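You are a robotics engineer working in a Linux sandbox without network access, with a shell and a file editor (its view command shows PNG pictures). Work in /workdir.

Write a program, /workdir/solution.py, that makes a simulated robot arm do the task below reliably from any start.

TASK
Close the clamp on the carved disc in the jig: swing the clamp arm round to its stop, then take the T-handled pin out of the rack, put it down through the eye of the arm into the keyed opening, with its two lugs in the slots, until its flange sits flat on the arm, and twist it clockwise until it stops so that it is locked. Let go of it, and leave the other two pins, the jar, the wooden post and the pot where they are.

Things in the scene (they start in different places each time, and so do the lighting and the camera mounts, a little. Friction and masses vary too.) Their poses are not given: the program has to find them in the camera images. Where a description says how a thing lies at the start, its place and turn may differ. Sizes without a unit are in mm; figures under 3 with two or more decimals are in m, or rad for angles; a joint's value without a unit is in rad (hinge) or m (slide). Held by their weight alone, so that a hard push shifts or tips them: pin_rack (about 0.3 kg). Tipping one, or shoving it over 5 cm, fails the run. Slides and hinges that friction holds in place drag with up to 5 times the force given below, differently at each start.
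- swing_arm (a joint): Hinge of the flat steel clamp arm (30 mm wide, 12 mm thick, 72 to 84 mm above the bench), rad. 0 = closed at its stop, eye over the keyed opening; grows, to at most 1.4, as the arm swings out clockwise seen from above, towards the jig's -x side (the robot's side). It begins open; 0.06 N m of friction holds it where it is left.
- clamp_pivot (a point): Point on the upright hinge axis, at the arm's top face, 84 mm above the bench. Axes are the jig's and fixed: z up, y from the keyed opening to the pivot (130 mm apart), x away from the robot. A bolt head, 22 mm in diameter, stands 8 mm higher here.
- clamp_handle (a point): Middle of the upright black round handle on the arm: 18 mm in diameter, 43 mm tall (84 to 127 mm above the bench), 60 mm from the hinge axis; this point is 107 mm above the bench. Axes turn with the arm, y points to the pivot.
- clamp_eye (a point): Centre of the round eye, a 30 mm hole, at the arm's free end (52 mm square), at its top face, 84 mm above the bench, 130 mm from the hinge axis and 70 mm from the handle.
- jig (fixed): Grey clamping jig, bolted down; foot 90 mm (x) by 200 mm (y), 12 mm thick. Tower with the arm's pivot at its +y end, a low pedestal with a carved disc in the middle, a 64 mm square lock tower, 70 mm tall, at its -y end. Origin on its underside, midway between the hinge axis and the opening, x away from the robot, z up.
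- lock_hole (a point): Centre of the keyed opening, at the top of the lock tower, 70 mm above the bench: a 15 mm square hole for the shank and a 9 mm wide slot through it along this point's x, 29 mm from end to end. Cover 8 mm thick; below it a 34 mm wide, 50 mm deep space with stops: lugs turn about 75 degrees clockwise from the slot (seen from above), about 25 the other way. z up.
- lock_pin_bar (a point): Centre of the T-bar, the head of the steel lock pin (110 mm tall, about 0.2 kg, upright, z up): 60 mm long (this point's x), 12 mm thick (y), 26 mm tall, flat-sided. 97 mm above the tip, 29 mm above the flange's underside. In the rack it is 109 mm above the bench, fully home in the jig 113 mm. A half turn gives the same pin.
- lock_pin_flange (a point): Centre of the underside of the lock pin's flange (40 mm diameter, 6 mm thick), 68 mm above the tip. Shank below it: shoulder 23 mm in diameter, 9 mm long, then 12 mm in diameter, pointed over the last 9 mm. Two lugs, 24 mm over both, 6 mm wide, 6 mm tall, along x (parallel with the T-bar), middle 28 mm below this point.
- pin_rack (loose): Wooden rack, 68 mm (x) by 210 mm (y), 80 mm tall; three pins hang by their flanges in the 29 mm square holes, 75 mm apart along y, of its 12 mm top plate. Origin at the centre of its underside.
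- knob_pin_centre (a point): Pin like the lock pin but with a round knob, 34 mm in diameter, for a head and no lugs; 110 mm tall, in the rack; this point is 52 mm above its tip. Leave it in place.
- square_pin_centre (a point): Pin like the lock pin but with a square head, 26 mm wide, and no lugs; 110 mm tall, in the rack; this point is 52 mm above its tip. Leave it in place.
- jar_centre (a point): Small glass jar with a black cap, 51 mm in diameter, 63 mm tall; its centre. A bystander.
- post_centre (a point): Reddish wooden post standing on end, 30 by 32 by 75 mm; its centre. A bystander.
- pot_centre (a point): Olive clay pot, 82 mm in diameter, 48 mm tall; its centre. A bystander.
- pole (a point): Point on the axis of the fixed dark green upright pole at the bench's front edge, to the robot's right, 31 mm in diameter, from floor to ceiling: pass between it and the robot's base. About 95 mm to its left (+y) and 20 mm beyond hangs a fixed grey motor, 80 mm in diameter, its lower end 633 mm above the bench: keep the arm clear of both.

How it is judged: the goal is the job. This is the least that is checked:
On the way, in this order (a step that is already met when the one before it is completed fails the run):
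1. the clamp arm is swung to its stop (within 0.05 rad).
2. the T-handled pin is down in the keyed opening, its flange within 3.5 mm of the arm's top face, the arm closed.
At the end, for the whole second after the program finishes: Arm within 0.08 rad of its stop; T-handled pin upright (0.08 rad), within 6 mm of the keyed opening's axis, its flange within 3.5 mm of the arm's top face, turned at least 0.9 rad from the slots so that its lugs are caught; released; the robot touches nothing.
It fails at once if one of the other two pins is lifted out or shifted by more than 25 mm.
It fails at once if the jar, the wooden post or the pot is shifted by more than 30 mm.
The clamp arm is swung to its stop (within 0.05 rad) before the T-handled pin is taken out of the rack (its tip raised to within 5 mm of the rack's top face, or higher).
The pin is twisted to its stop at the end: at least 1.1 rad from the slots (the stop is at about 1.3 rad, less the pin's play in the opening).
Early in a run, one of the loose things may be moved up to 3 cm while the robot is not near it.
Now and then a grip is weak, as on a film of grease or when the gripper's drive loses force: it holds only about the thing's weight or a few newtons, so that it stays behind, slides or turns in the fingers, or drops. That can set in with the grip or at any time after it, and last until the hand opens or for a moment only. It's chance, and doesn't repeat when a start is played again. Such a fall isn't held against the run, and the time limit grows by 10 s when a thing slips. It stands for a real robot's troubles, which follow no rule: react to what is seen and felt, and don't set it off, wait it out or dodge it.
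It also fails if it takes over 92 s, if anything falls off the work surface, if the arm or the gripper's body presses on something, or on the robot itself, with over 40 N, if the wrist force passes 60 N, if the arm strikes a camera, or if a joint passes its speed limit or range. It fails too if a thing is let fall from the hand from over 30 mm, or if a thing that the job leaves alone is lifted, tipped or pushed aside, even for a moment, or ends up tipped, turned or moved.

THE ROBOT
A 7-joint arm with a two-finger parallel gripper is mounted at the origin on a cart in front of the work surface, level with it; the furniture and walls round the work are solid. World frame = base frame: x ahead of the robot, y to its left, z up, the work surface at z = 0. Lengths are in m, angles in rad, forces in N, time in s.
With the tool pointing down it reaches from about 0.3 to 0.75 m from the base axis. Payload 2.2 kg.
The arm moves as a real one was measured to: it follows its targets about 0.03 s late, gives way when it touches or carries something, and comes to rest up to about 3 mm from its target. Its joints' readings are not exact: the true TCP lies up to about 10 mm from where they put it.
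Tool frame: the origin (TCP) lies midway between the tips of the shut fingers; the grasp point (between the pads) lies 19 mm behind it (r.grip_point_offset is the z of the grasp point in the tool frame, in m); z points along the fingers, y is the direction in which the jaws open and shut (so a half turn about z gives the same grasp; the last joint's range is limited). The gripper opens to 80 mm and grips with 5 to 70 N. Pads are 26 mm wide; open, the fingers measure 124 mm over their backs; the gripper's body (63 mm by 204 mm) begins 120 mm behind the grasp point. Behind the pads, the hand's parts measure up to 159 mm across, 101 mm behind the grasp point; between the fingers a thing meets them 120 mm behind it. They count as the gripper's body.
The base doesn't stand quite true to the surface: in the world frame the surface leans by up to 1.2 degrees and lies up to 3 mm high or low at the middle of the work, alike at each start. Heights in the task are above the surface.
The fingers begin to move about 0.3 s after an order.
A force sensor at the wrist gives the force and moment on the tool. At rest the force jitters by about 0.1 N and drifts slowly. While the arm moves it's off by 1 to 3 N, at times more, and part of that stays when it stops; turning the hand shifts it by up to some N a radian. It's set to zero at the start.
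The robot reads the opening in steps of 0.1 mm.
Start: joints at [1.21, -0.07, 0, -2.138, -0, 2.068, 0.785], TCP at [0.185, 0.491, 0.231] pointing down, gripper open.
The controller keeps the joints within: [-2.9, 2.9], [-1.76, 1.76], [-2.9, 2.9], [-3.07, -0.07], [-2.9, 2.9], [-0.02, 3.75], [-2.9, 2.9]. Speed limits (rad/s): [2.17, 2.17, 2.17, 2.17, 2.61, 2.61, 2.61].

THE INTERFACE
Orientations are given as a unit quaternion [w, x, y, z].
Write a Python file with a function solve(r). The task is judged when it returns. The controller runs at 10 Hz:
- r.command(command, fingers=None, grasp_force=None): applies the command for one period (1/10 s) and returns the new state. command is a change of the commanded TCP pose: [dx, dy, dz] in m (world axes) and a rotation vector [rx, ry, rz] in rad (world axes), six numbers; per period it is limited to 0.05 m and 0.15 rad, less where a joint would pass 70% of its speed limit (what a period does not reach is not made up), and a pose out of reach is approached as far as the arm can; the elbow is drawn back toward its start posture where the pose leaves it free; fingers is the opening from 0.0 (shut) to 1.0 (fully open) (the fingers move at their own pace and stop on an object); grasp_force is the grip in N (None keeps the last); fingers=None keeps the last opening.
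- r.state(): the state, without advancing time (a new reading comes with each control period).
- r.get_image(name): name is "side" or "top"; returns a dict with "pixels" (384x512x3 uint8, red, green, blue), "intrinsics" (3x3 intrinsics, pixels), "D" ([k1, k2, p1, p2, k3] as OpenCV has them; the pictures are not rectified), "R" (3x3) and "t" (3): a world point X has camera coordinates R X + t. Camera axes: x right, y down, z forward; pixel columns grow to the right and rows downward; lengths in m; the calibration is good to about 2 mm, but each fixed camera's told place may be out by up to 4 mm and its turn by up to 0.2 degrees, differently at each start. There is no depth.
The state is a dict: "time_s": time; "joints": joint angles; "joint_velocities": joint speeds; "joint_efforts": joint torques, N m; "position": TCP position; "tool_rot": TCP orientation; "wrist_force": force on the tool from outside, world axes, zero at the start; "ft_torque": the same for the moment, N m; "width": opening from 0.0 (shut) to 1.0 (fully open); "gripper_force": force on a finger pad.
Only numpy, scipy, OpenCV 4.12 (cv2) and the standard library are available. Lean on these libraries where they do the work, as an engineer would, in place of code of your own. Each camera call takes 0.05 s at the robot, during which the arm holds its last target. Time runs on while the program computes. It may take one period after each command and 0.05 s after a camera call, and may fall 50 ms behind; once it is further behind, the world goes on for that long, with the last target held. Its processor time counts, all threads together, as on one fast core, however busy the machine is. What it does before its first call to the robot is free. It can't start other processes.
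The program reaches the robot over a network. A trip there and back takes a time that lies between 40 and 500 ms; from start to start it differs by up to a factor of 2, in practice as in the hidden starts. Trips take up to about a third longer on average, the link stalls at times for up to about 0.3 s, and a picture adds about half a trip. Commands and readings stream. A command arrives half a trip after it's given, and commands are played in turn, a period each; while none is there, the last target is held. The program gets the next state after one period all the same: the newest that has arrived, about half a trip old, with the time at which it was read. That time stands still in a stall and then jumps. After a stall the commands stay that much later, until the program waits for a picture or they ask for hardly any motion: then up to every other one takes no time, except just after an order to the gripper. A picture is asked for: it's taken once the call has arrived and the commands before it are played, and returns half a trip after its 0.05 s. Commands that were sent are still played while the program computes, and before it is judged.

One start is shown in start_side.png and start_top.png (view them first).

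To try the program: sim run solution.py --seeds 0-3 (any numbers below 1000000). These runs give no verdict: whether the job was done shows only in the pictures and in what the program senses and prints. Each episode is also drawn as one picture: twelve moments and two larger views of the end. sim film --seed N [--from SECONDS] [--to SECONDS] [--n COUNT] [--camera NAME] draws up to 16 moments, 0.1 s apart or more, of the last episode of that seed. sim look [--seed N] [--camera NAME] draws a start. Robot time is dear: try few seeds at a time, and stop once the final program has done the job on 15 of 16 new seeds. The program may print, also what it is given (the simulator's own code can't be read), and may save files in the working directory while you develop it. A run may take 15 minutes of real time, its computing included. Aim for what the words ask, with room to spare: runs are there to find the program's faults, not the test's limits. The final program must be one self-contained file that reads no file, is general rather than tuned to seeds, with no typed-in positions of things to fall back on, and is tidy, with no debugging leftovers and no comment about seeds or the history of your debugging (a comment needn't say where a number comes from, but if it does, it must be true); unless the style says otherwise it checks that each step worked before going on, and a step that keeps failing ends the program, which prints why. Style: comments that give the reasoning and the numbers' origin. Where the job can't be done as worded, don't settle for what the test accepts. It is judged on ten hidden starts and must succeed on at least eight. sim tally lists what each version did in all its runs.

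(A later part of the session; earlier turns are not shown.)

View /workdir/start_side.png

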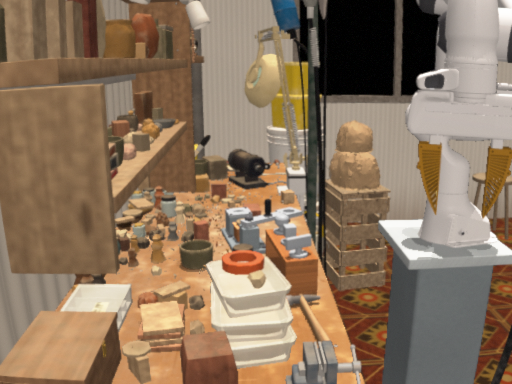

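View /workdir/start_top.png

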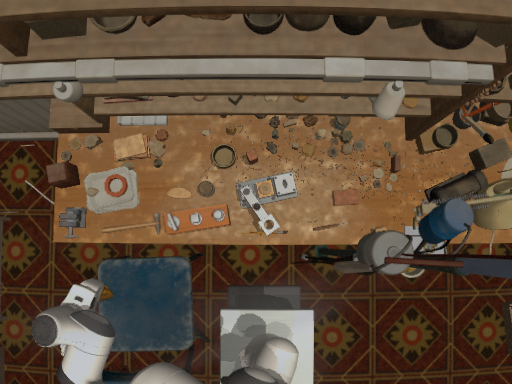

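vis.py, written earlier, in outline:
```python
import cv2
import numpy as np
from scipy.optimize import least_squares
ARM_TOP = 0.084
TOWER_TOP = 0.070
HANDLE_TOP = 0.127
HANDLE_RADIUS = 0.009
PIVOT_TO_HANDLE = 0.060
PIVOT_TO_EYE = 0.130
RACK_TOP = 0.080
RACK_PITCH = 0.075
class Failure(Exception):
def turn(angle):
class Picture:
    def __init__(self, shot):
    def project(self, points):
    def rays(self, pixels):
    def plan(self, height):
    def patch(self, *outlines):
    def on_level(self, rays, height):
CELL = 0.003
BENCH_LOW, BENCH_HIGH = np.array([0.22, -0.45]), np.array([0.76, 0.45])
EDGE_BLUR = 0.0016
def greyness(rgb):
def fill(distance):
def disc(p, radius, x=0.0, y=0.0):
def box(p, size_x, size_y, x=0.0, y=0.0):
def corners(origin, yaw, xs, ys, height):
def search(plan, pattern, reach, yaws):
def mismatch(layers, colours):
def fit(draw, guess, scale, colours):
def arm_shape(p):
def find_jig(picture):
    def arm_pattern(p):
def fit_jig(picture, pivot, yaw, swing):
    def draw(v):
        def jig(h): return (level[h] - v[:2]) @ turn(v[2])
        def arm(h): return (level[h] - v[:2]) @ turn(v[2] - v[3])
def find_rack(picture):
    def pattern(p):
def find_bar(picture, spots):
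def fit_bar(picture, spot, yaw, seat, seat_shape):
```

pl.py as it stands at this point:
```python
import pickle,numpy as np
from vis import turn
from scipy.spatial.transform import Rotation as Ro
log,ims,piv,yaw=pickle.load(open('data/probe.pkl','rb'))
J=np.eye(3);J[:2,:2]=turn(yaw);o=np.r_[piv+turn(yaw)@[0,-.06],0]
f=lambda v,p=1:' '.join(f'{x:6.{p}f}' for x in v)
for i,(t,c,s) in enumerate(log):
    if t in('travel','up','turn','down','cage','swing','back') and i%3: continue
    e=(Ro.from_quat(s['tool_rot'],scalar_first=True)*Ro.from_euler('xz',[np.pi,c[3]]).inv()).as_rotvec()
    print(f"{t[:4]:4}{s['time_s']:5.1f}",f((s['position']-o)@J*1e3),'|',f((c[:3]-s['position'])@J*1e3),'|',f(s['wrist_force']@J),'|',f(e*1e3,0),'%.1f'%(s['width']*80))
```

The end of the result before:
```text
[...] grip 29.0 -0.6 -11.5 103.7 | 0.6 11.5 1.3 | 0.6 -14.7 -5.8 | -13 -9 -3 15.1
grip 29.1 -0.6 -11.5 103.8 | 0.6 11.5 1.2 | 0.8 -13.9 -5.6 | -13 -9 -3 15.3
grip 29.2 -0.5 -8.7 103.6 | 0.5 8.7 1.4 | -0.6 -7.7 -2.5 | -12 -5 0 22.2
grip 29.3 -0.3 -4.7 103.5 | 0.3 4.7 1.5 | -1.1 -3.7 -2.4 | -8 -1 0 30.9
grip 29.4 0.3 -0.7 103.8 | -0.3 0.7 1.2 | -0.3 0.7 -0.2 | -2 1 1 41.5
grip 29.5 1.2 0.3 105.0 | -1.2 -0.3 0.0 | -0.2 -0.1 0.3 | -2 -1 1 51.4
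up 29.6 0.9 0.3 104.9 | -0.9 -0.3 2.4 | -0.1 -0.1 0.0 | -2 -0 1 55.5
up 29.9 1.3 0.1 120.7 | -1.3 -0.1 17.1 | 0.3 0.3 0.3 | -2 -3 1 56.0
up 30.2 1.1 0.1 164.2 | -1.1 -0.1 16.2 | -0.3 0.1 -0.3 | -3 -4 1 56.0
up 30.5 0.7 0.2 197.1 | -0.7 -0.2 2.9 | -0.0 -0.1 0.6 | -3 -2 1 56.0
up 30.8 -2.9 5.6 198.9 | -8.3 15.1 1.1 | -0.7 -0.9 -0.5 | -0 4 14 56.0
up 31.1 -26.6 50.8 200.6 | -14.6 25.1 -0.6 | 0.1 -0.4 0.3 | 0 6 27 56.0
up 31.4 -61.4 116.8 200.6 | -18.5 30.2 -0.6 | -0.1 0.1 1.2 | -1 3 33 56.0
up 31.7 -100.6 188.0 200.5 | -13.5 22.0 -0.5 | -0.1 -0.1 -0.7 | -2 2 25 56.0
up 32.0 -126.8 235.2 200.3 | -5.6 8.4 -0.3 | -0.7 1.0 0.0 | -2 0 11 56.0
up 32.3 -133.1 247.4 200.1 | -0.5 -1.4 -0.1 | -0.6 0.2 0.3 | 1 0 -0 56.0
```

```bash
cd /workdir; cat > pl.py <<'E'
import pickle,numpy as np,cv2
from vis import turn
log,ims,piv,yaw=pickle.load(open('data/probe.pkl','rb'))
J=np.eye(3);J[:2,:2]=turn(yaw);o=np.r_[piv+turn(yaw)@[0,-.06],0]
f=lambda v,p=1:' '.join(f'{x:6.{p}f}' for x in v)
for i,(t,c,s) in enumerate(log):
    if i%4 or s['time_s']>29: continue
    print(f"{t[:4]:4}{s['time_s']:5.1f}",f((s['position']-o)@J*1e3),'|',f(s['wrist_force']@J),'|',f(s['ft_torque']@J*1e3,0),'%.1f'%(s['gripper_force']))
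print(log[-1][2]['joints'])
a=[cv2.resize(i['pixels'][90:270,170:350],None,fx=5,fy=5,interpolation=cv2.INTER_CUBIC) for i in ims[:2]]
b=cv2.resize(ims[2]['pixels'][110:290,76:436],None,fx=5,fy=5,interpolation=cv2.INTER_CUBIC)
cv2.imwrite('pics/c.png',np.vstack([np.hstack(a),b])[...,::-1])
E
python3 pl.py | tr -s ' '
```

View /workdir/pics/c.png

View /workdir/pics/film_3_1.png

```text
trav 0.4 -160.7 658.0 230.3 | 0.0 0.1 -0.1 | 9 3 1 0.0
trav 0.8 -153.7 625.2 228.6 | 0.1 0.8 -0.8 | 55 -13 3 0.0
trav 1.2 -134.1 517.4 222.1 | -0.9 0.8 -0.3 | 59 -6 3 0.0
trav 1.6 -107.6 368.0 212.4 | -0.1 1.2 -0.7 | 23 -16 -5 0.0
trav 2.0 -83.4 215.4 203.0 | -0.2 0.4 0.3 | -10 19 -1 0.0
trav 2.4 -60.6 87.8 194.4 | 0.2 -0.1 0.3 | -62 2 -4 0.0
trav 2.8 -49.0 26.4 190.3 | 0.1 -0.5 0.5 | -121 -11 -1 0.0
trav 3.2 -47.9 23.8 190.8 | 0.0 0.2 0.1 | -17 9 5 0.0
trav 3.6 -47.9 23.8 190.9 | -0.1 0.1 -0.1 | -17 9 6 0.0
down 4.0 -48.3 23.9 180.4 | -0.3 0.4 0.3 | -16 16 -2 0.0
down 4.4 -48.5 23.9 140.1 | 0.2 -0.1 0.6 | -13 4 1 0.0
down 4.8 -48.0 23.8 107.3 | 0.1 -0.0 -0.5 | -21 -9 7 0.0
down 5.2 -47.7 23.6 105.5 | -0.1 0.1 0.3 | -6 -1 -3 0.0
cage 5.8 -47.5 23.7 105.7 | -0.2 0.2 0.2 | -8 -8 -3 0.0
cage 6.2 -46.9 21.9 105.9 | 1.8 -2.1 -1.3 | -543 -613 21 1.3
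swin 6.6 -46.8 21.6 105.6 | -0.5 -0.5 0.2 | -295 39 2 0.4
swin 7.0 -41.7 17.1 105.2 | -1.0 1.7 0.9 | 433 272 -26 0.8
swin 7.4 -37.2 12.0 105.2 | -3.4 0.8 1.3 | 197 917 -0 1.5
swin 7.8 -31.3 6.4 105.2 | -4.5 -0.7 1.5 | -257 1347 26 1.8
swin 8.2 -24.6 1.9 105.2 | -4.7 -1.9 0.8 | -622 1451 41 2.0
swin 8.6 -16.3 -1.0 105.0 | -4.5 -3.0 0.2 | -981 1399 44 2.0
stop 9.0 -8.3 -2.0 105.0 | -3.0 -2.2 -0.0 | -761 880 19 1.5
stop 9.4 -7.4 -1.8 105.0 | -3.9 -3.0 0.1 | -911 1066 29 1.7
stop 9.8 -2.9 -1.5 105.0 | -2.9 -2.0 0.3 | -724 883 16 1.4
stop 10.2 1.4 -1.5 105.1 | -2.6 -2.0 0.2 | -724 830 3 1.3
stop 10.6 5.6 -1.3 105.2 | -2.5 -1.8 -0.2 | -688 769 13 1.2
stop 11.0 9.8 -1.1 105.2 | -2.2 -1.7 0.4 | -609 718 16 1.2
stop 11.4 10.7 -1.1 105.0 | -6.3 -2.0 1.4 | -706 2006 -7 3.3
stop 11.8 11.1 -1.1 104.9 | -11.1 -1.9 2.9 | -721 3404 -29 5.6
stop 12.2 11.4 -1.1 104.8 | -15.9 -1.8 4.4 | -658 4768 -59 7.9
stop 12.6 11.6 -1.1 104.7 | -19.1 -1.5 5.7 | -594 5797 -62 9.7
stop 13.0 11.6 -1.1 104.8 | -19.1 -1.6 5.6 | -587 5786 -70 9.7
back 13.4 10.5 -1.2 104.8 | -4.9 -0.7 1.6 | -362 1591 -30 2.7
back 13.8 0.1 -0.2 105.5 | 0.4 0.3 -0.3 | -71 -43 -12 0.0
turn 14.2 0.2 0.1 105.5 | 0.5 0.3 0.2 | -72 -35 13 0.0
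turn 14.6 0.3 0.0 105.5 | 0.2 0.7 -0.0 | -60 -32 13 0.0
turn 15.0 0.1 -0.1 105.5 | 0.2 -0.1 0.2 | -24 -3 12 0.0
turn 15.4 0.2 -0.1 105.5 | 0.1 -0.5 0.2 | 9 1 12 0.0
turn 15.8 0.2 0.1 105.5 | -0.1 0.1 -0.7 | 26 12 -10 0.0
turn 16.2 0.3 0.3 105.5 | -0.2 -0.1 0.1 | 27 -0 -5 0.0
turn 16.6 0.4 0.5 105.5 | -0.0 -4.7 -1.1 | -1649 -50 -12 3.3
y+ 17.0 -0.0 -3.7 105.5 | 0.7 -6.1 -1.5 | -1770 -287 7 3.0
y+ 17.4 0.0 -3.4 105.4 | -0.8 -9.5 -1.0 | -2861 133 -14 4.8
y+ 17.8 0.0 -3.1 105.3 | -0.7 -13.7 -1.4 | -4090 132 -22 6.9
y+ 18.2 0.0 -2.9 105.3 | -0.5 -15.9 -2.0 | -4706 54 -26 8.0
y+ 18.6 0.0 -2.9 105.3 | -0.5 -15.7 -1.7 | -4714 66 -33 8.0
y+ 19.0 0.0 -3.6 105.4 | 0.7 -7.3 -1.3 | -2146 -282 5 3.7
y- 19.4 -0.0 -3.8 105.4 | 0.3 -5.1 -0.9 | -1447 -181 9 2.5
y- 19.8 0.1 -4.4 105.4 | 0.4 -2.1 -0.7 | -553 -189 5 1.0
y- 20.2 -0.4 -6.4 105.3 | -0.4 0.4 0.2 | 34 7 -6 0.0
y- 20.6 -0.4 -10.4 105.3 | -0.3 0.0 0.0 | 32 6 -0 0.0
y- 21.0 -0.4 -14.4 105.3 | -0.2 0.1 0.0 | 33 5 5 0.0
y- 21.4 -0.4 -18.3 105.3 | -0.1 0.1 0.0 | 37 1 4 0.0
y- 21.8 -0.4 -20.2 105.2 | -0.3 2.9 0.4 | 874 31 6 1.4
y- 22.2 -0.4 -20.5 105.1 | -0.6 4.7 0.6 | 1410 89 9 2.3
y- 22.6 -0.3 -20.5 105.1 | -0.7 4.8 0.7 | 1382 105 5 2.2
y- 23.0 0.9 -6.6 104.6 | -0.1 0.1 0.2 | 51 1 -5 0.0
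z 23.4 0.9 -3.8 104.7 | 0.2 -4.9 -0.8 | -1424 -145 12 2.5
z 23.8 0.8 -3.8 104.2 | 0.4 -4.9 2.0 | -1499 -168 2 2.5
z 24.2 0.8 -3.8 102.3 | -0.2 -4.7 4.7 | -1534 -31 2 2.5
z 24.6 0.9 -3.8 98.2 | -0.4 -5.4 4.8 | -1622 35 -4 2.7
z 25.0 1.0 -3.8 94.2 | -0.2 -5.5 4.6 | -1647 22 -8 2.7
z 25.4 1.0 -3.9 90.3 | -0.3 -5.4 4.9 | -1608 6 -1 2.7
z 25.8 1.1 -3.9 86.6 | -1.2 -4.7 7.7 | -1394 323 -9 3.9
z 26.2 1.1 -3.8 86.5 | -1.1 -4.7 8.6 | -1416 284 -8 4.3
z 26.8 1.1 -3.9 86.6 | -1.3 -4.7 8.2 | -1399 333 -8 4.2
z 27.2 0.1 -3.8 100.5 | 0.0 -5.8 -4.6 | -1664 -57 -7 3.0
grip 27.6 -0.2 -3.7 103.8 | 0.3 -6.7 -4.5 | -1997 -215 -10 3.6
grip 28.0 -0.6 -11.5 103.8 | 0.6 -14.6 -5.8 | -4265 -207 -32 20.0
grip 28.4 -0.5 -11.5 103.8 | 0.6 -14.7 -5.8 | -4252 -200 -31 20.0
grip 28.8 -0.6 -11.5 103.8 | 0.7 -14.7 -5.7 | -4259 -204 -27 20.0
[ 0.09980683 -0.66402385 0.19790861 -2.74662979 0.14151232 2.08834019
 0.97148958]
```

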